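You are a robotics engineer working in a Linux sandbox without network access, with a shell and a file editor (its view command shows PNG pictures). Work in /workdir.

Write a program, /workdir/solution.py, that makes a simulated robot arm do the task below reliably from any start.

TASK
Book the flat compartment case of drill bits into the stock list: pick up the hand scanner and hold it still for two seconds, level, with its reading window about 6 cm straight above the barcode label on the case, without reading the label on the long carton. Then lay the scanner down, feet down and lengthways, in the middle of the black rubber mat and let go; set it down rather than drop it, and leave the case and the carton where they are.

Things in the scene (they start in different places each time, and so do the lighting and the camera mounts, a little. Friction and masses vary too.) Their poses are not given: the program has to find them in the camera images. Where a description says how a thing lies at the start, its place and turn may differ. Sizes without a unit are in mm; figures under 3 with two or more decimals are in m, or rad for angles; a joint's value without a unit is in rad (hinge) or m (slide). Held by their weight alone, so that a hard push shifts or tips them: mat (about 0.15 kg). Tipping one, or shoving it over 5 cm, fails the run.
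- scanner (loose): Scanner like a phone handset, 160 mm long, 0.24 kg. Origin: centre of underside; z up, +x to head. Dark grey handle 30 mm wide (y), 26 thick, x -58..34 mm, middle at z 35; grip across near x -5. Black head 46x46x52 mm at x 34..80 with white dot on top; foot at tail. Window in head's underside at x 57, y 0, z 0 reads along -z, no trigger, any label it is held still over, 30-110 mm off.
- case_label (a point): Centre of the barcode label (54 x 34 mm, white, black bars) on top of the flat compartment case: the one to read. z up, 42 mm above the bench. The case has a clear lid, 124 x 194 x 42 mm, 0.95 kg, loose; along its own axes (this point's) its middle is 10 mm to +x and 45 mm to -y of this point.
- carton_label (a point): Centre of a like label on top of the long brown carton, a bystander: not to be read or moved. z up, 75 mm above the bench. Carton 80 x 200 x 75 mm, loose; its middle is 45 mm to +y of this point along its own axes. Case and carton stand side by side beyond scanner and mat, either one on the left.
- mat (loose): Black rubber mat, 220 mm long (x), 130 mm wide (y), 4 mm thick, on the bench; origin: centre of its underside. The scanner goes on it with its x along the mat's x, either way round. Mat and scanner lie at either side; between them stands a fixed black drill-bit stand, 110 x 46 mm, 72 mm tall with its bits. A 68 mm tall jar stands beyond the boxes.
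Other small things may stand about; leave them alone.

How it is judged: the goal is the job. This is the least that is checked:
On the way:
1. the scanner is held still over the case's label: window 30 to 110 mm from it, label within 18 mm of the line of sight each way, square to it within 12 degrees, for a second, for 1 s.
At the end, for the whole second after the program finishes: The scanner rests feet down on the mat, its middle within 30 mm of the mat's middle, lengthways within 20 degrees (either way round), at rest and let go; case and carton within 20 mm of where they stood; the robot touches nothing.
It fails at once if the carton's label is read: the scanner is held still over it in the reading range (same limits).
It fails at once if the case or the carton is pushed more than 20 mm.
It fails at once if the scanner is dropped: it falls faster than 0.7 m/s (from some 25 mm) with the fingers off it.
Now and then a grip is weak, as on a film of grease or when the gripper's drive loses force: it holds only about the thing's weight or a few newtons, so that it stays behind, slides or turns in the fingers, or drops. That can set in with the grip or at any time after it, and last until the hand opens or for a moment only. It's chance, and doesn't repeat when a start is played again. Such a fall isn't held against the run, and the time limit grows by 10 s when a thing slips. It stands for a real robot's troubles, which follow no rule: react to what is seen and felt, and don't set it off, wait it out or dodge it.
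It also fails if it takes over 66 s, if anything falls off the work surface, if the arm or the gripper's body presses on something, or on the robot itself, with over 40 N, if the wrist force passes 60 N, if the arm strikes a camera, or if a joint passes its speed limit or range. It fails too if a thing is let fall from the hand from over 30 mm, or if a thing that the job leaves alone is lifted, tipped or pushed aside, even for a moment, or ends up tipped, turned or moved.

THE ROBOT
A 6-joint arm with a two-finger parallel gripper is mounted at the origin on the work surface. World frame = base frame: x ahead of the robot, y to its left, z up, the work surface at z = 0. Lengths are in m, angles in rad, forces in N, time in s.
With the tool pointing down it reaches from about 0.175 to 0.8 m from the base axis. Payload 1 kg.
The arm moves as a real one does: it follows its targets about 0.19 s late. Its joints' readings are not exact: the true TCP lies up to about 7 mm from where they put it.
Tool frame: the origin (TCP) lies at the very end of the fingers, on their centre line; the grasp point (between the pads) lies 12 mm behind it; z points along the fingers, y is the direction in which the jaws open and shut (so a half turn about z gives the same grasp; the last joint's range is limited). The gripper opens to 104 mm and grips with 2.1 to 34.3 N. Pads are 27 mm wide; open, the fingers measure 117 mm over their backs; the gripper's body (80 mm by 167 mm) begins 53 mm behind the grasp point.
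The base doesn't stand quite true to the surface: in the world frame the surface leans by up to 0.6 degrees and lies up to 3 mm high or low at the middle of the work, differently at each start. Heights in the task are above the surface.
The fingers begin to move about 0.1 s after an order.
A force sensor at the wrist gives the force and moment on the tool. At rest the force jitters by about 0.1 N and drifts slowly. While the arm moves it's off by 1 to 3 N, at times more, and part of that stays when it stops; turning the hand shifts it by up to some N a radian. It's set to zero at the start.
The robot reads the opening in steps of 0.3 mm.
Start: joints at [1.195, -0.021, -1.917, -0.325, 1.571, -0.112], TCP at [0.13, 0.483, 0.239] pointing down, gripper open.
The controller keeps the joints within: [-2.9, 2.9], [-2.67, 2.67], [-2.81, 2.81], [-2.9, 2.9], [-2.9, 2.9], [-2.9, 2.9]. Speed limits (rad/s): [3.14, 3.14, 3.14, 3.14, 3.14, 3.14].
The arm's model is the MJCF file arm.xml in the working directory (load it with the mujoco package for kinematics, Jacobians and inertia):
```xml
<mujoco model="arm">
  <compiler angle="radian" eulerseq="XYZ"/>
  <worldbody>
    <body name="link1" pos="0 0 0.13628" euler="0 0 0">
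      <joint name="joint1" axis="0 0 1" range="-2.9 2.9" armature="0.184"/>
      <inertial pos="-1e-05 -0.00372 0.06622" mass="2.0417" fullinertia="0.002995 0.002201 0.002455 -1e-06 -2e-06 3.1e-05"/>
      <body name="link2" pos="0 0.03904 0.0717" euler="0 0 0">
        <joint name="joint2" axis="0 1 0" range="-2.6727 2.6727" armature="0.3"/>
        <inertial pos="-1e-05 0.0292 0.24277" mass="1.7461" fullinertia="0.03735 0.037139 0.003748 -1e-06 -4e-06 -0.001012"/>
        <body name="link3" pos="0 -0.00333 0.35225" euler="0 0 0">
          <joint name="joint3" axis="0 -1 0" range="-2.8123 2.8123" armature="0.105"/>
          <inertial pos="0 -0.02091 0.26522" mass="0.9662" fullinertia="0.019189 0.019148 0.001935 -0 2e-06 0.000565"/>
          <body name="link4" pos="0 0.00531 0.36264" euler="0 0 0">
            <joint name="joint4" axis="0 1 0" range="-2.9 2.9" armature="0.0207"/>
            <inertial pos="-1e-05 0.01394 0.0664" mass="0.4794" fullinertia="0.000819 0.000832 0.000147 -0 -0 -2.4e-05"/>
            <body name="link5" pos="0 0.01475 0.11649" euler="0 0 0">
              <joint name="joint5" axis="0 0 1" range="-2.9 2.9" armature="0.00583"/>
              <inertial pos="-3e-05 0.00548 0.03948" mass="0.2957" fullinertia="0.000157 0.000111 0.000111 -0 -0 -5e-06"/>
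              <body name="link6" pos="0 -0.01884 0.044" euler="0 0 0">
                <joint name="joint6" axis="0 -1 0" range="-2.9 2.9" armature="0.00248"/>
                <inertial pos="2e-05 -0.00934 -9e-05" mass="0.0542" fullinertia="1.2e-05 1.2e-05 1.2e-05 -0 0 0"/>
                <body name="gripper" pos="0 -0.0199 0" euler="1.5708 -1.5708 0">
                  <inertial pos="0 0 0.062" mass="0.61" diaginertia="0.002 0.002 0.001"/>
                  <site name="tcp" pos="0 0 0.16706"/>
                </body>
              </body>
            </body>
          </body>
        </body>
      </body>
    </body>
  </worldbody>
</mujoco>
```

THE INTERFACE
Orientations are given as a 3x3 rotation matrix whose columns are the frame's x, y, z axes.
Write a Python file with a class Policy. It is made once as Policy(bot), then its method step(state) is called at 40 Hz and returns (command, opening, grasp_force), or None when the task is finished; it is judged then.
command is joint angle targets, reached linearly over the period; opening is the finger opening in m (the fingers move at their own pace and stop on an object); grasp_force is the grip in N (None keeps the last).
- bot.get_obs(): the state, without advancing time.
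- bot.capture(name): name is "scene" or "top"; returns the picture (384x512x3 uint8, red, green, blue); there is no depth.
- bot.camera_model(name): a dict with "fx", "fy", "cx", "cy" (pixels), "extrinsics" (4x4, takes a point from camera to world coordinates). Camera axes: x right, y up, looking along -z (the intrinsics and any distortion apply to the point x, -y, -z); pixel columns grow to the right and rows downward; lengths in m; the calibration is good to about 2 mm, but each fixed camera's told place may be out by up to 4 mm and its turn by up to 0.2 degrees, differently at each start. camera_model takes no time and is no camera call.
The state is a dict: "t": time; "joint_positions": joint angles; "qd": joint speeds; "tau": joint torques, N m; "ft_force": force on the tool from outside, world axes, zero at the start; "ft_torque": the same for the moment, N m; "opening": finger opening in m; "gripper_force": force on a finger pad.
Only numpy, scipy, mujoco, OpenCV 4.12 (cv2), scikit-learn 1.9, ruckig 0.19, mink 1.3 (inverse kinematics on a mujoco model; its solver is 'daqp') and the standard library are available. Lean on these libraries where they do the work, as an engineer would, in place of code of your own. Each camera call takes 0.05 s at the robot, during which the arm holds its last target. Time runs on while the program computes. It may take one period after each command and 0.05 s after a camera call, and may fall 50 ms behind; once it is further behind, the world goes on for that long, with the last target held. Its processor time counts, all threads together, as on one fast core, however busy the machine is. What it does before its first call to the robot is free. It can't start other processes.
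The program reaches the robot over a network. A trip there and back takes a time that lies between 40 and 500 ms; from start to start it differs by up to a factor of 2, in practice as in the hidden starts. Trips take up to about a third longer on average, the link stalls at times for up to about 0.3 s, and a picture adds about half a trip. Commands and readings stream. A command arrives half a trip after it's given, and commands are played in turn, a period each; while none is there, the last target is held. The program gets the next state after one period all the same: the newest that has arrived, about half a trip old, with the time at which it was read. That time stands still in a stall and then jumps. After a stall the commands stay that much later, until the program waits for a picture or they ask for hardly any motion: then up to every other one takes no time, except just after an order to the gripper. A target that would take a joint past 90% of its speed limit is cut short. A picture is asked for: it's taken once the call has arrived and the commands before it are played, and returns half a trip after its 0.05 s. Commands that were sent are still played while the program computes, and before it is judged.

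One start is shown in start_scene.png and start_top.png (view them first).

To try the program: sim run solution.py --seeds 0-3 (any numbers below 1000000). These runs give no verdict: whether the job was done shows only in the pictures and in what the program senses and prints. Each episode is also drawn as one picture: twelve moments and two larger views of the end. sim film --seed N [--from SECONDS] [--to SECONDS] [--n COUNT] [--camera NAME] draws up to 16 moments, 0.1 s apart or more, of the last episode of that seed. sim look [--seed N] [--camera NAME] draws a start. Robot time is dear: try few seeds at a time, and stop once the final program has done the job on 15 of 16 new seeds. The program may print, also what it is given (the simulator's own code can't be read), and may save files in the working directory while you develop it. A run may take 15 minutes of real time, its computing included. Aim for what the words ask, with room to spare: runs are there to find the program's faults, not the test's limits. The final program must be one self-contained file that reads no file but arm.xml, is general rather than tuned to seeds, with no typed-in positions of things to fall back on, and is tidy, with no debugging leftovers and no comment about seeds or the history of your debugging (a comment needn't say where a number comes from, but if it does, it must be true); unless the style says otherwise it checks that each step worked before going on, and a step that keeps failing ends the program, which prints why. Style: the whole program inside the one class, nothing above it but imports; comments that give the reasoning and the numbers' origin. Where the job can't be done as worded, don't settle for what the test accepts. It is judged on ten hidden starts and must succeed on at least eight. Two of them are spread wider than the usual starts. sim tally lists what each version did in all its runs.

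View /workdir/start_scene.png

View /workdir/start_top.png

```bash
cd /workdir; ls -la; sim --help; cat arm.xml | head -5; nproc; python -V
```

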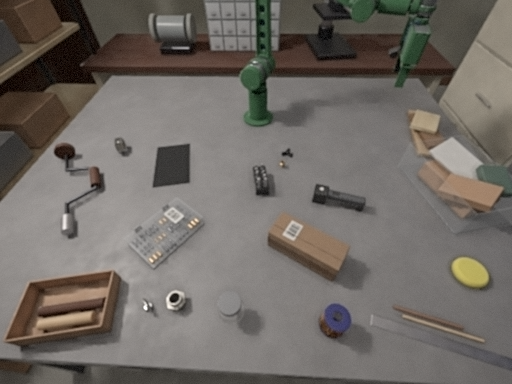

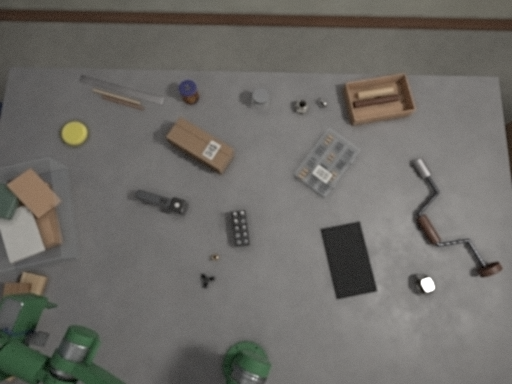

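```text
total 520
drwxr-xr-x  3 agent agent   4096 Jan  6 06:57 .
drwxr-xr-x 23 root  root    4096 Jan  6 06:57 ..
-rw-r--r--  1 agent agent   2084 Jan  1  1970 arm.xml
drwxr-xr-x  2 agent agent   4096 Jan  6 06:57 pics
-rw-r--r--  1 agent agent 267411 Jan  1  1970 start_scene.png
-rw-r--r--  1 agent agent 245665 Jan  1  1970 start_top.png
usage: sim [-h] {run,look,film,tally} ...

positional arguments:
  {run,look,film,tally}

options:
  -h, --help            show this help message and exit
<mujoco model="arm">
  <compiler angle="radian" eulerseq="XYZ"/>
  <worldbody>
    <body name="link1" pos="0 0 0.13628" euler="0 0 0">
      <joint name="joint1" axis="0 0 1" range="-2.9 2.9" armature="0.184"/>
4
Python 3.13.15
```

```bash
cd /workdir; for c in run look film tally; do sim $c --help; done; ls pics; sim look --seed 1; sim look --seed 1 --camera top; ls -la pics
```

```text
usage: sim run [-h] [--seeds SEEDS] [--film] program

positional arguments:
  program

options:
  -h, --help     show this help message and exit
  --seeds SEEDS
  --film
usage: sim look [-h] [--seed SEED] [--camera CAMERA]

options:
  -h, --help       show this help message and exit
  --seed SEED
  --camera CAMERA
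usage: sim film [-h] [--seed SEED] [--from START] [--to STOP] [--n N]
                [--camera CAMERA]

options:
  -h, --help       show this help message and exit
  --seed SEED
  --from START
  --to STOP
  --n N
  --camera CAMERA
usage: sim tally [-h] [program]

positional arguments:
  program

options:
  -h, --help  show this help message and exit
picture: /workdir/pics/look_1.png
picture: /workdir/pics/look_2.png
total 516
drwxr-xr-x 2 agent agent   4096 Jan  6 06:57 .
drwxr-xr-x 3 agent agent   4096 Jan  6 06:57 ..
-rw-r--r-- 1 agent agent 267441 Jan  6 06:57 look_1.png
-rw-r--r-- 1 agent agent 245763 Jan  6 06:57 look_2.png
```

```bash
cd /workdir; mkdir -p data; cat > grab.py <<'E'
import numpy as np, pickle, time, os
class Policy:
    def __init__(s, bot):
        s.bot=bot
    def step(s, st):
        b=s.bot
        d={'st':st,'cam':{n:b.camera_model(n) for n in('top','scene')},'top':[],'scene':[]}
        for i in range(2):
            for n in('top','scene'):
                d[n].append(b.capture(n)); print(n,b.get_obs()['t'])
        k=len(os.listdir('data'))
        pickle.dump(d,open(f'data/g{k}.pkl','wb'))
        if k==0: print(d['st'],d['cam'])
        return None
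E
time sim run grab.py --seeds 0-3; ls data
```

```text
seed 0: ran (1.8 s)
  peaks (forces smoothed over 0.04 s; joint_speed as a share of its limit): {'wrist_N': 0.27, 'joint_speed': 0.0}
  printed:
    top 0.1083
    scene 0.225
    top 0.35
    scene 0.4667
seed 1: ran (1.81 s)
  peaks (forces smoothed over 0.04 s; joint_speed as a share of its limit): {'wrist_N': 0.01, 'joint_speed': 0.0}
  printed:
    top 0.1
    scene 0.2333
    top 0.3667
    scene 0.4833
    {'t': 0.0, 'joint_positions': array([ 1.19732118, -0.02056281, -1.91655291, -0.32008434,  1.57250591,
           -0.1117889 ]), 'qd': array([-0.00017765, -0.0001962 , -0.00049966, -0.00043977,  0.00061784,
            0.00078905]), 'tau': array([-8.33825889e-02, -1.04319342e+01,  1.01938318e+01, -1.85787189e+00,
           -1.38026186e-02,  6.29331172e-03]), 'ft_force': array([0., 0., 0.]), 'ft_torque': array([0.00784277, 0.00522821, 0.00295524]), 'gripper_force': 0.0, 'opening': 0.10374000000000001} {'top': {'fx': 376.23636116530366, 'fy': 376.23636116530366, 'cx': 252.2206537581269, 'cy': 190.6584692747586, 'extrinsics': array([[-3.88024834e-02,  9.73990408e-01, -2.23242139e-01,
             2.66246393e-01],
           [-9.99217058e-01, -3.95471992e-02,  1.13558568e-03,
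            -2.40664777e-04],
           [-7.72255180e-03,  2.23111417e-01,  9.74762360e-01,
             1.21094615e+00],
           [ 0.00000000e+00,  0.00000000e+00,  0.00000000e+00,
             1.00000000e+00]])}, 'scene': {'fx': 257.9072607972483, 'fy': 257.9072607972483, 'cx': 255.0626244532481, 'cy': 191.0750847479787, 'extrinsics': array([[-6.37854153e-03, -7.57126569e-01,  6.53237072e-01,
             1.01750389e+00],
           [ 9.99962735e-01, -8.62975348e-03, -2.38063361e-04,
             1.05514989e-02],
           [ 5.81751899e-03,  6.53211211e-01,  7.57153400e-01,
             6.43531340e-01],
           [ 0.00000000e+00,  0.00000000e+00,  0.00000000e+00,
             1.00000000e+00]])}}
seed 2: ran (1.96 s)
  peaks (forces smoothed over 0.04 s; joint_speed as a share of its limit): {'wrist_N': 0.01, 'joint_speed': 0.0}
  printed:
    top 0.225
    scene 0.3667
    top 0.4917
    scene 0.6333
seed 3: ran (1.92 s)
  peaks (forces smoothed over 0.04 s; joint_speed as a share of its limit): {'wrist_N': 0.01, 'joint_speed': 0.0}
  printed:
    top 0.1167
    scene 0.2833
    top 0.4333
    scene 0.5833
4 run
g0.pkl
g1.pkl
g2.pkl
g3.pkl

real	0m11.335s
user	0m0.056s
sys	0m0.000s
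```

```bash
cd /workdir; cat > v.py <<'E'
import pickle,cv2,numpy as np
T=[];S=[]
for k in range(4):
    d=pickle.load(open(f'data/g{k}.pkl','rb'))
    T.append(d['top'][0]);S.append(d['scene'][0])
    print(np.std(d['top'][0].astype(float)-d['top'][1])/1.41, [ (round(c['fx'],1),round(c['cx'],1),round(c['cy'],1),c['extrinsics'][:3,3].round(3)) for c in d['cam'].values()])
def g(L): return np.vstack([np.hstack(L[:2]),np.hstack(L[2:])])[...,::-1]
cv2.imwrite('t.png',cv2.resize(g(T),None,fx=1.8,fy=1.8,interpolation=cv2.INTER_CUBIC));cv2.imwrite('s.png',cv2.resize(g(S),None,fx=1.8,fy=1.8,interpolation=cv2.INTER_CUBIC))
E
python v.py
```

View /workdir/t.png

View /workdir/s.png

```text
2.047301147324536 [(376.2, 252.2, 190.7, array([ 0.266, -0.   ,  1.211])), (257.9, 255.1, 191.1, array([1.018, 0.011, 0.644]))]
2.126756550069673 [(376.2, 252.2, 190.7, array([ 0.271, -0.017,  1.189])), (257.9, 255.1, 191.1, array([1.01 , 0.028, 0.687]))]
2.229959426156476 [(376.2, 252.2, 190.7, array([ 0.267, -0.003,  1.209])), (257.9, 255.1, 191.1, array([1.022, 0.019, 0.676]))]
2.1247498814858807 [(376.2, 252.2, 190.7, array([0.264, 0.009, 1.211])), (257.9, 255.1, 191.1, array([1.029, 0.032, 0.673]))]
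```

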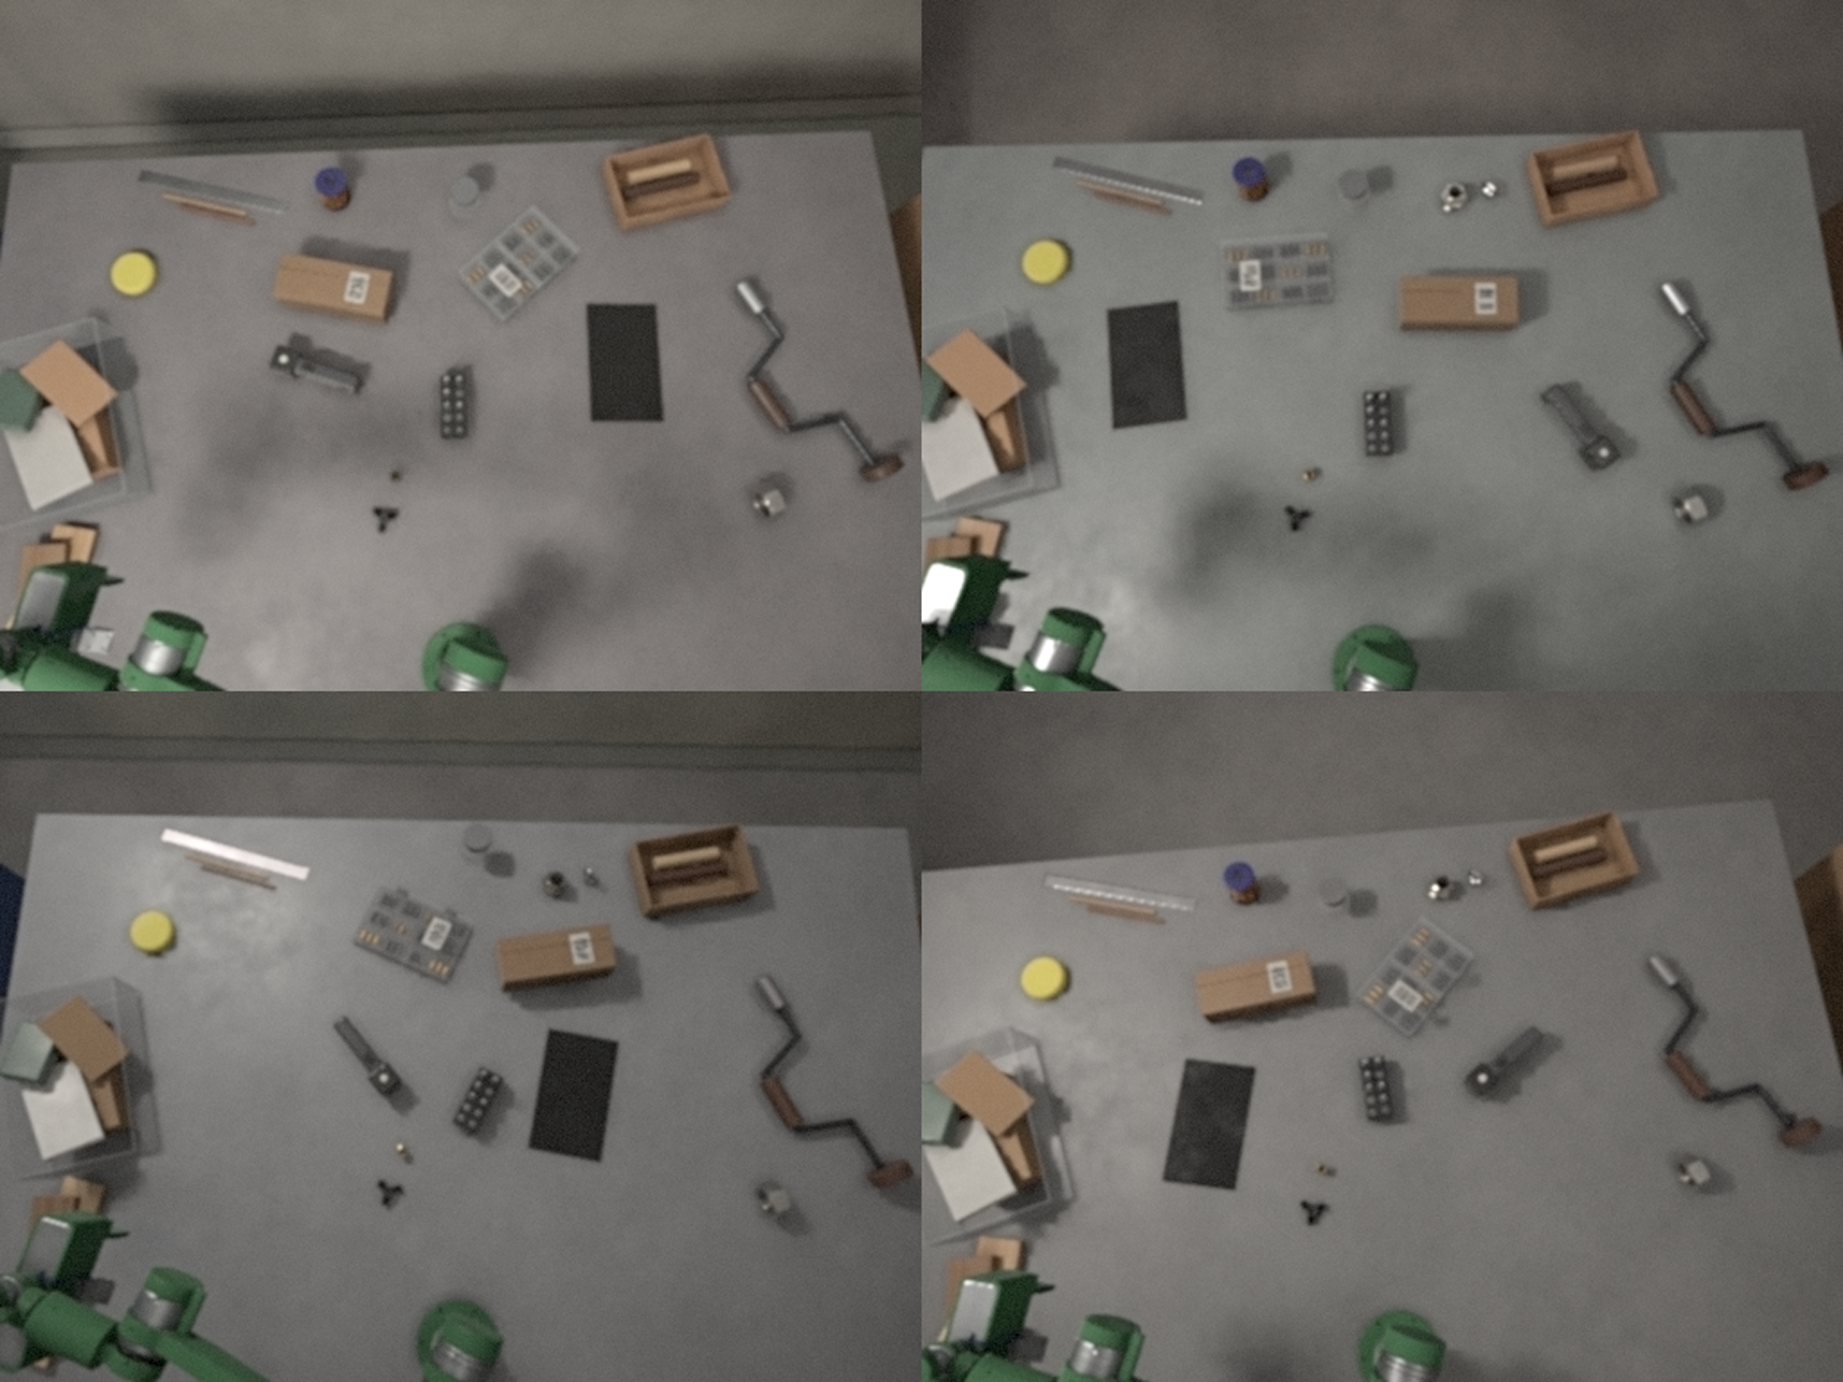

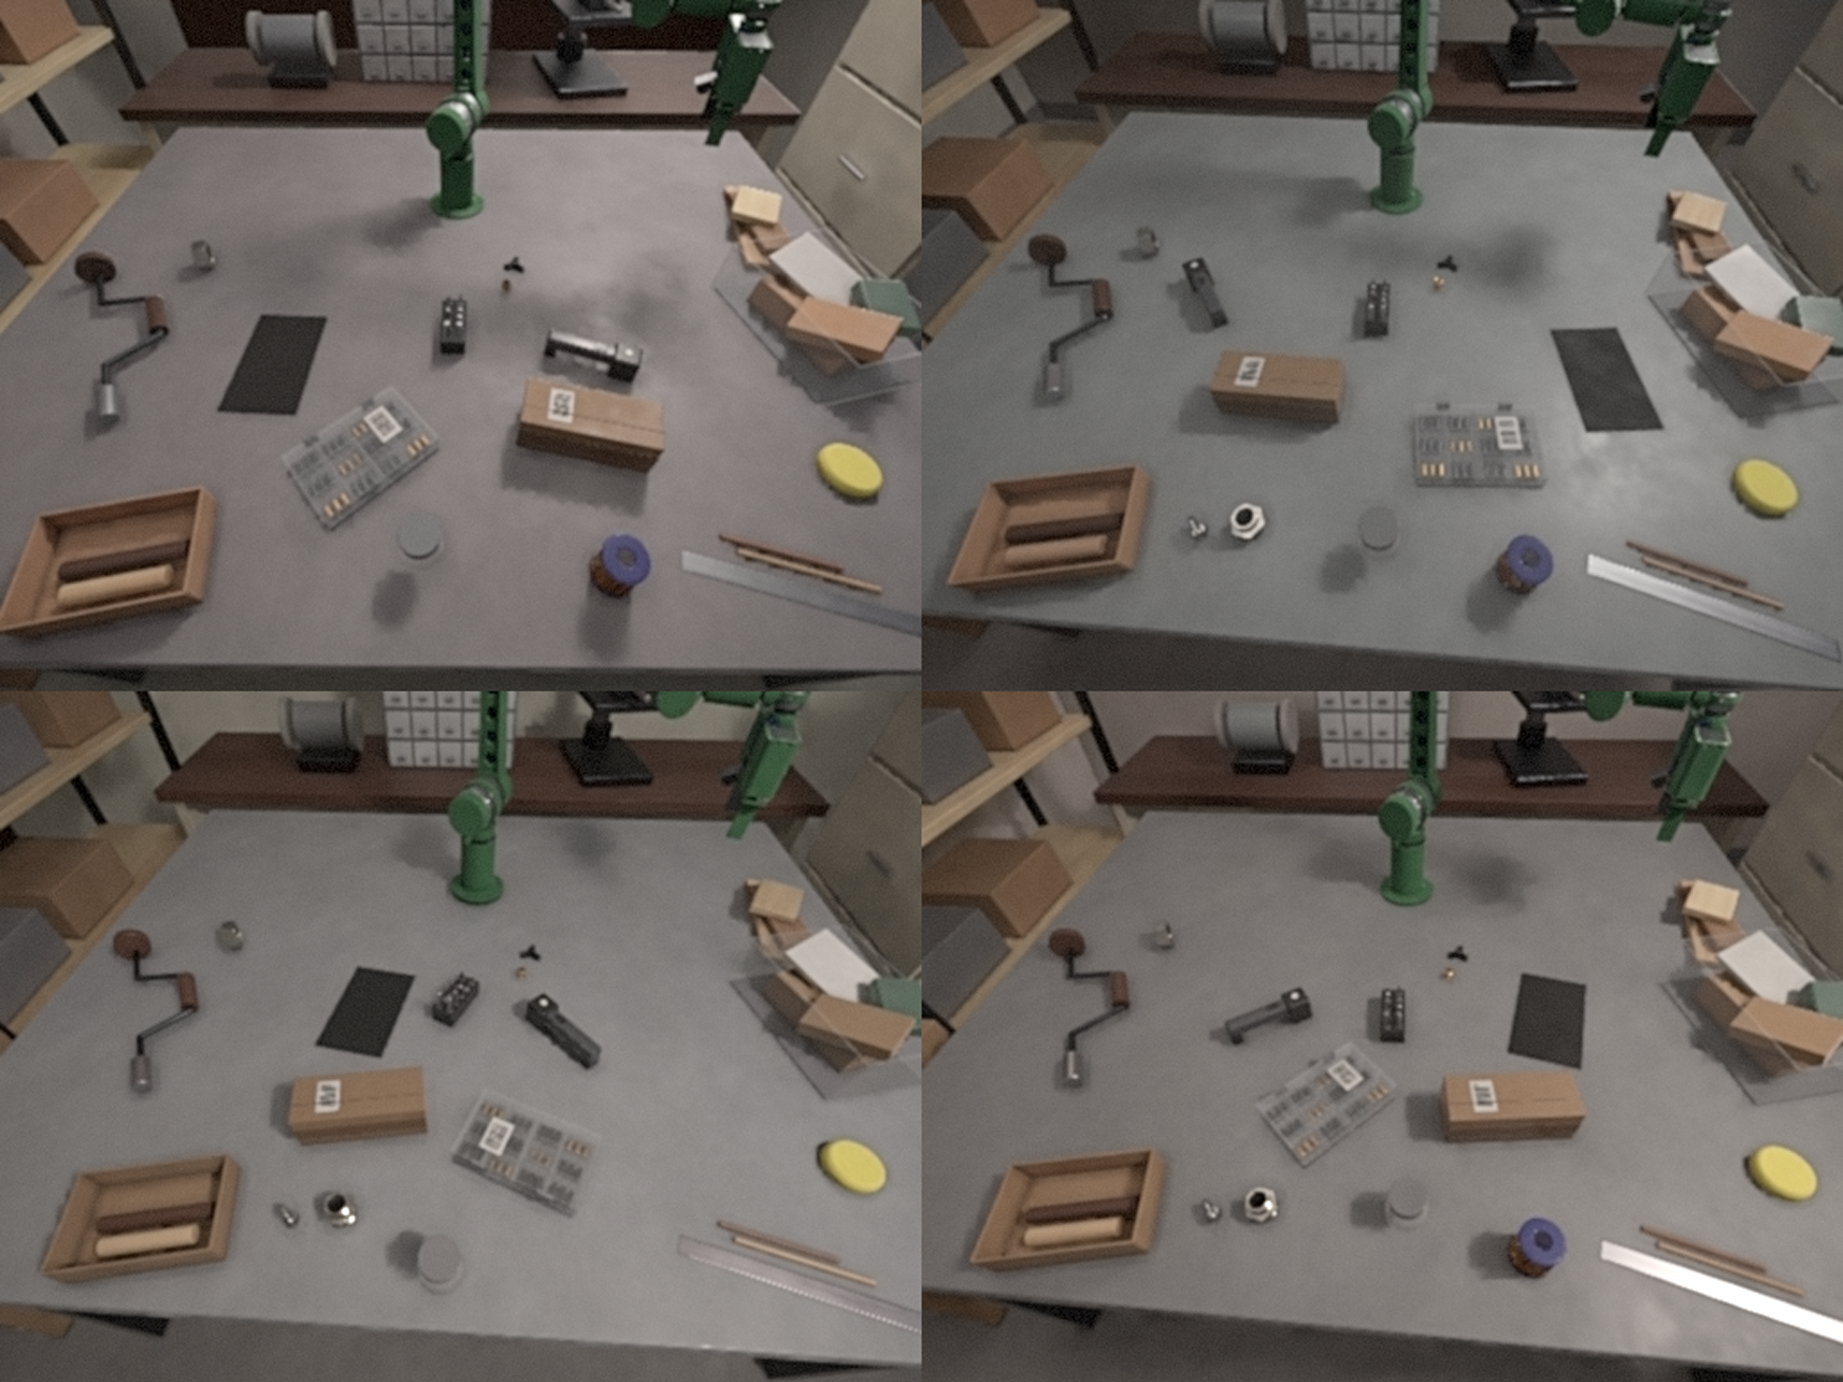

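```bash
cd /workdir; sed -i "s/k=len(os.listdir('data'))/k='%06d'%(abs(d['cam']['top']['extrinsics'][0,3]*1e9)%1e6); print('id',k)/; /if k==0/d; s/; print(n,b.get_obs()\['t'\])//" grab.py; sim run grab.py --seeds 4-27 | grep -E "seed|id" | grep -v peaks| paste - - | tee ids.txt; ls data | wc -l
```

```bash
cd /workdir; cat > v2.py <<'E'
import pickle,cv2,numpy as np,glob
def proj(c,P):
    E=c['extrinsics'];p=(P-E[:3,3])@E[:3,:3]
    return np.stack([c['cx']+c['fx']*p[...,0]/-p[...,2],c['cy']+c['fy']*p[...,1]/p[...,2]],-1)
def rect(img,c,z,res=.002):
    X,Y=np.meshgrid(np.arange(.8,.1,-res),np.arange(.55,-.55,-res),indexing='ij')
    uv=proj(c,np.stack([X,Y,X*0+z],-1)).astype('f4')
    return cv2.remap(img,uv[...,0],uv[...,1],cv2.INTER_CUBIC)
if __name__=='__main__':
  L=[]
  for f in sorted(glob.glob('data/*.pkl')):
    d=pickle.load(open(f,'rb'))
    im=rect(np.mean(d['top'],0).astype('u1'),d['cam']['top'],.03,.0024);cv2.putText(im,f[5:-4],(5,15),0,.5,(255,255,0));L.append(im)
  cv2.imwrite('t.png',np.vstack([np.hstack(L[i:i+4]) for i in range(0,len(L),4)])[...,::-1])
E
python v2.py
```

View /workdir/t.png

```text
seed 4: ran (1.92 s)	    id 014573
seed 5: ran (2.12 s)	    id 360284
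seed 6: ran (1.84 s)	    id 766079
seed 7: ran (1.77 s)	    id 935857
seed 8: ran (1.77 s)	    id 370128
seed 9: ran (1.87 s)	    id 441291
seed 10: ran (1.82 s)	    id 138546
seed 11: ran (1.87 s)	    id 510457
seed 12: ran (1.87 s)	    id 929611
seed 13: ran (1.93 s)	    id 562102
seed 14: ran (1.9 s)	    id 073006
seed 15: ran (1.85 s)	    id 339428
seed 16: ran (1.77 s)	    id 416101
seed 17: ran (1.79 s)	    id 692650
seed 18: ran (1.82 s)	    id 194720
seed 19: ran (1.97 s)	    id 910351
seed 20: ran (1.77 s)	    id 302239
seed 21: ran (1.86 s)	    id 754955
seed 22: ran (1.94 s)	    id 826639
seed 23: ran (1.78 s)	    id 935231
seed 24: ran (1.82 s)	    id 635283
seed 25: ran (1.8 s)	    id 645543
seed 26: ran (1.76 s)	    id 552163
seed 27: ran (1.76 s)	    id 548475
28
```

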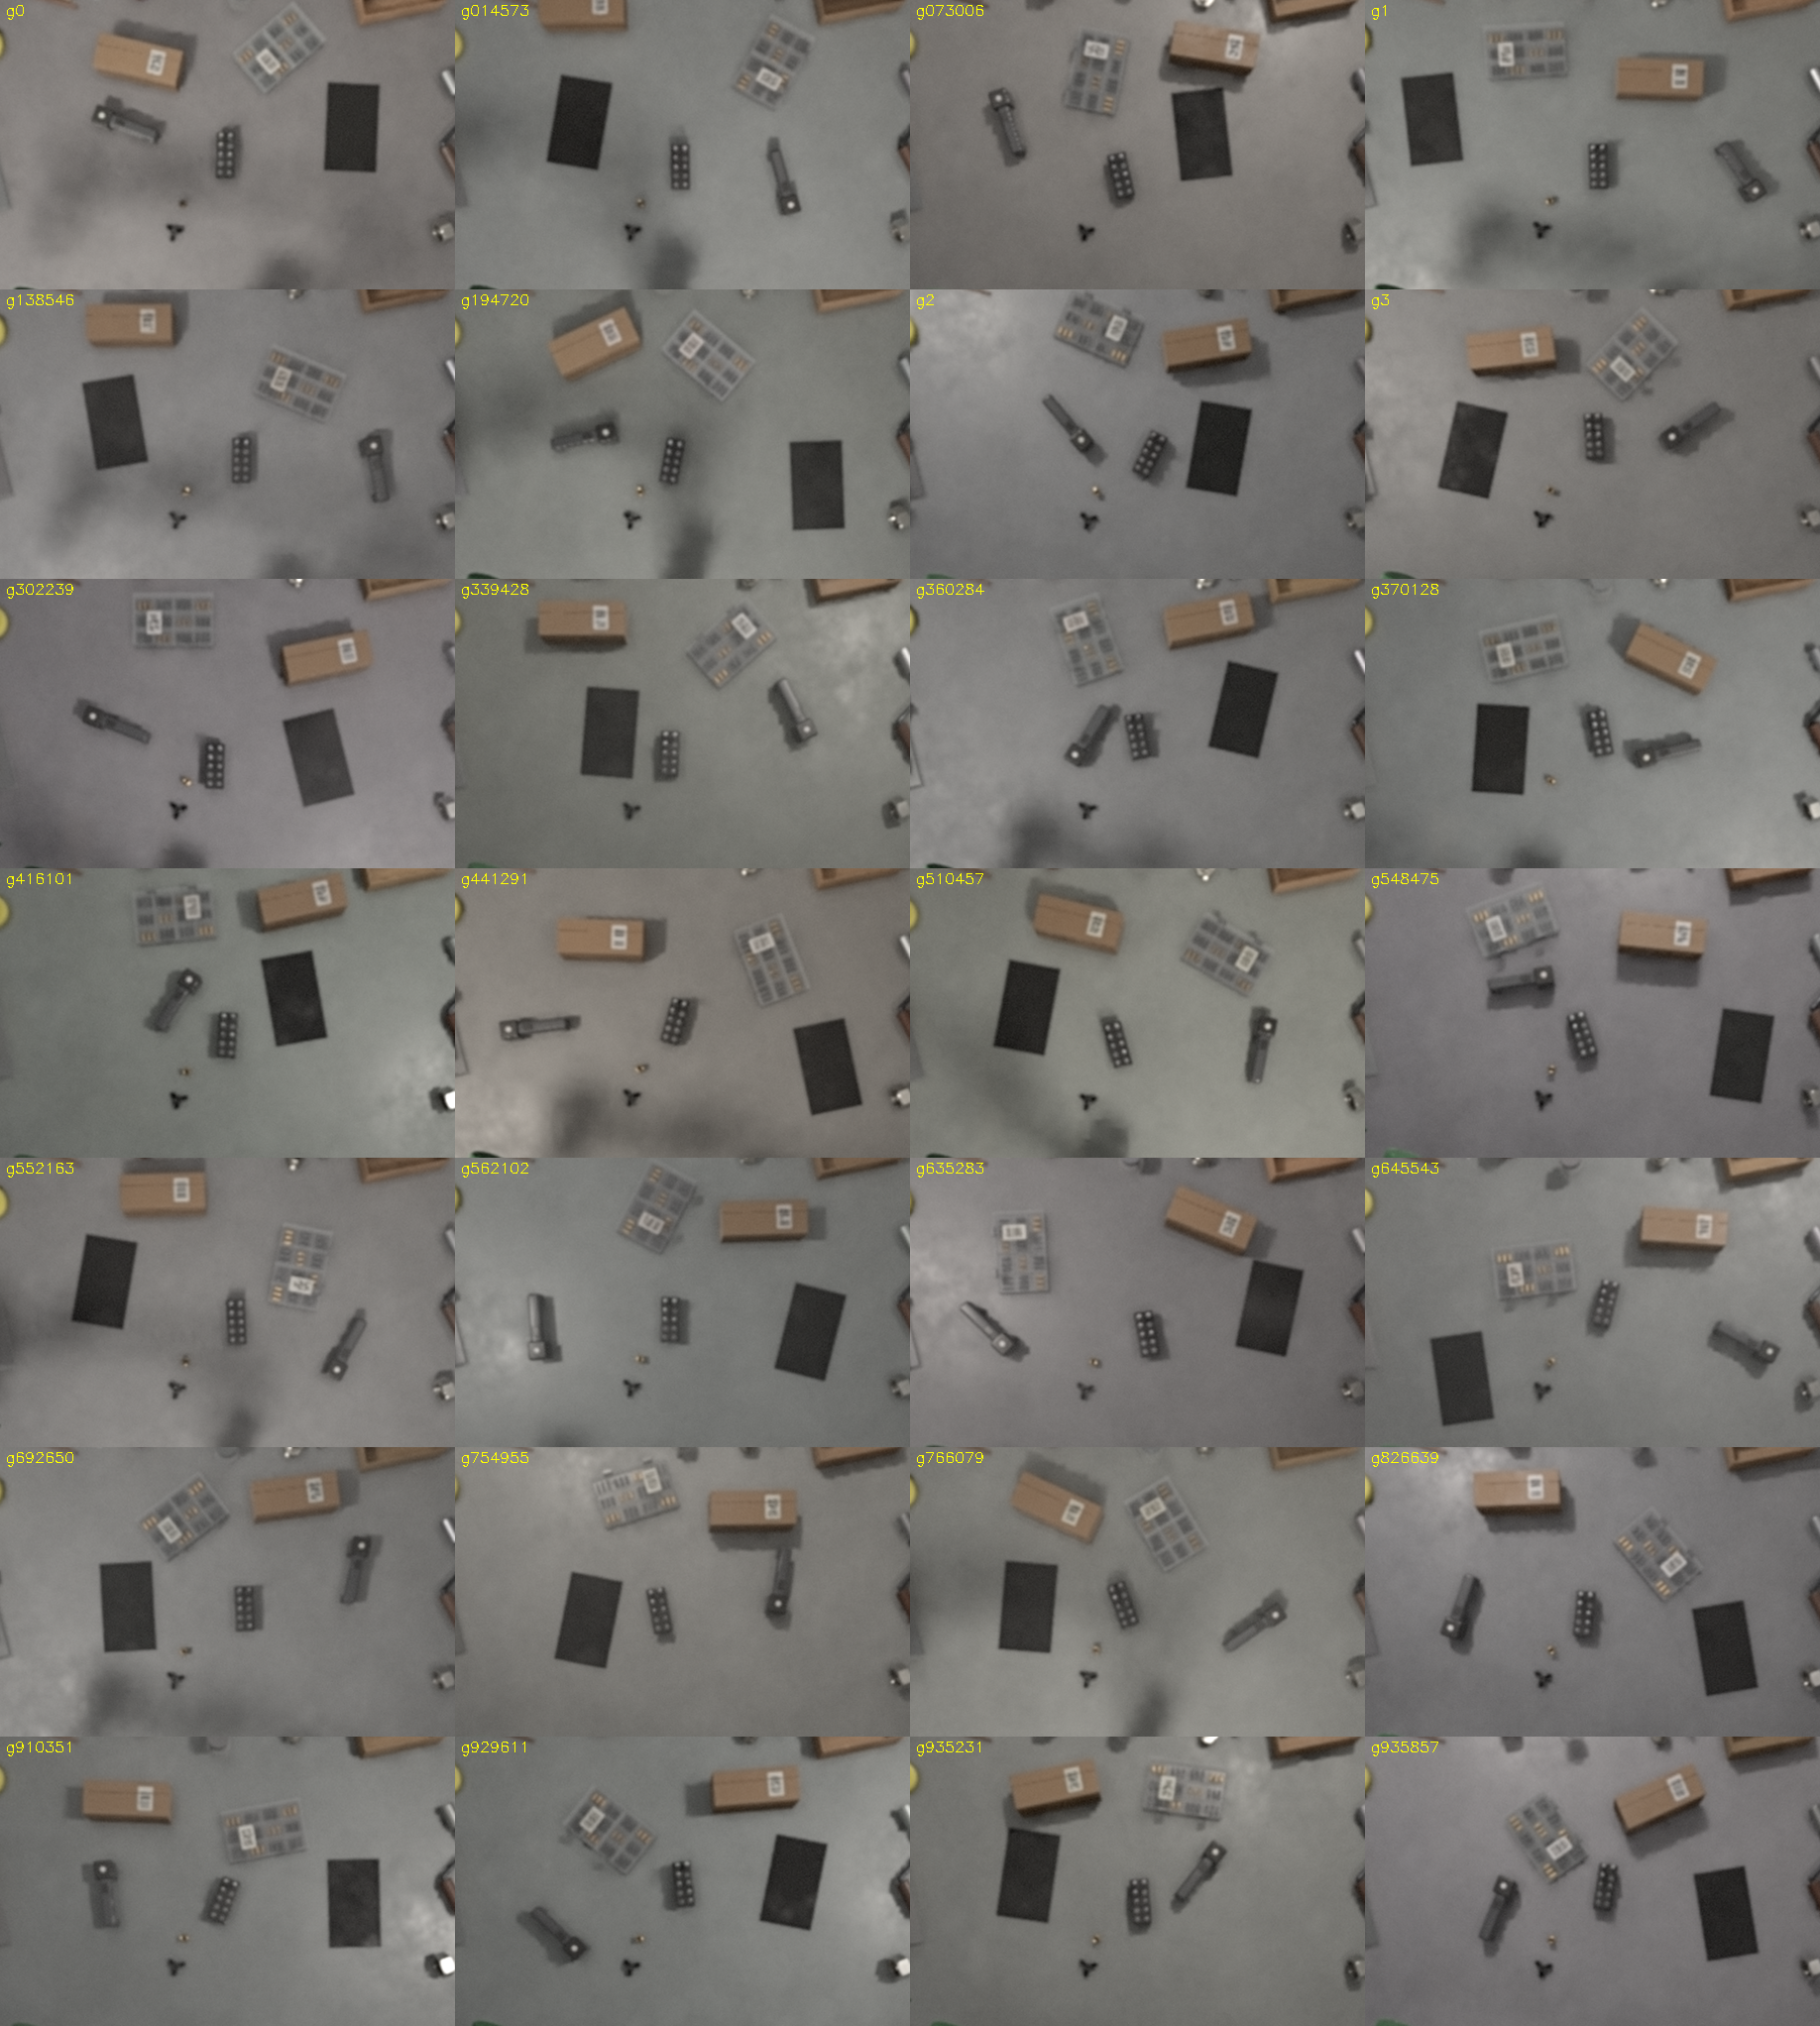

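```bash
cd /workdir; cat > v3.py <<'E'
import pickle,cv2,numpy as np,glob
from v2 import *
def grid(z,res=.002):
    X,Y=np.meshgrid(np.arange(.8,.1,-res),np.arange(.55,-.55,-res),indexing='ij');return X,Y
L=[]
for f in sorted(glob.glob('data/*.pkl')):
    d=pickle.load(open(f,'rb'))
    X,Y=grid(0)
    R=[rect(np.mean(d[n],0).astype('f4'),d['cam'][n],.052).mean(2) for n in('top','scene')]
    sc=[]
    for r in R:
        r=np.log(r.clip(0)+10)
        sc.append(cv2.GaussianBlur(r,(0,0),1.5)-cv2.dilate(r,(lambda k:(cv2.circle(k,(10,10),8,1,1)))(np.zeros((21,21),'u1'))))
    s=sc[0]+sc[1]; s[(abs(Y)>.45)|(X<.28)|(X>.7)]=-9
    i=np.unravel_index(s.argmax(),s.shape);P=np.array([X[i],Y[i],.052]);print(f,P.round(3),round(s.max(),2))
    row=[]
    for n in('top','scene'):
        u,v=proj(d['cam'][n],P)
        im=cv2.getRectSubPix(np.mean(d[n],0).astype('u1'),(110,110),(u,v));row.append(cv2.resize(im,(250,250),interpolation=cv2.INTER_CUBIC))
    L.append(np.hstack(row))
im=np.vstack([np.hstack(L[i:i+4]) for i in range(0,len(L),4)])[...,::-1]
cv2.imwrite('t.png',(im*1.4).clip(0,255).astype('u1'))
E
python v3.py
```

View /workdir/t.png

```text
data/g0.pkl [0.518 0.298 0.052] 0.86
data/g014573.pkl [ 0.302 -0.258  0.052] 0.81
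data/g073006.pkl [0.56  0.328 0.052] 1.38
data/g1.pkl [ 0.334 -0.388  0.052] 0.06
data/g138546.pkl [ 0.42  -0.346  0.052] 1.44
data/g194720.pkl [0.452 0.184 0.052] 1.04
data/g2.pkl [0.436 0.134 0.052] 1.23
data/g3.pkl [ 0.44  -0.186  0.052] 1.53
data/g302239.pkl [0.468 0.32  0.052] 1.58
data/g339428.pkl [ 0.438 -0.294  0.052] 0.9
data/g360284.pkl [0.372 0.148 0.052] 1.44
data/g370128.pkl [ 0.368 -0.126  0.052] 1.02
data/g416101.pkl [0.528 0.094 0.052] 1.2
data/g441291.pkl [0.404 0.414 0.052] 0.47
data/g510457.pkl [ 0.418 -0.31   0.052] 1.07
data/g548475.pkl [0.536 0.118 0.052] 1.47
data/g552163.pkl [ 0.292 -0.258  0.052] 0.75
data/g562102.pkl [0.328 0.346 0.052] 0.69
data/g635283.pkl [0.35  0.318 0.052] 0.83
data/g645543.pkl [ 0.33  -0.424  0.052] 1.23
data/g692650.pkl [ 0.562 -0.322  0.052] 0.85
data/g754955.pkl [ 0.414 -0.23   0.052] 0.18
data/g766079.pkl [ 0.394 -0.328  0.052] 1.2
data/g826639.pkl [0.36  0.34  0.052] 1.39
data/g910351.pkl [0.472 0.296 0.052] 1.23
data/g929611.pkl [0.29  0.256 0.052] 1.13
data/g935231.pkl [ 0.514 -0.182  0.052] 1.05
data/g935857.pkl [0.434 0.214 0.052] 1.33
```

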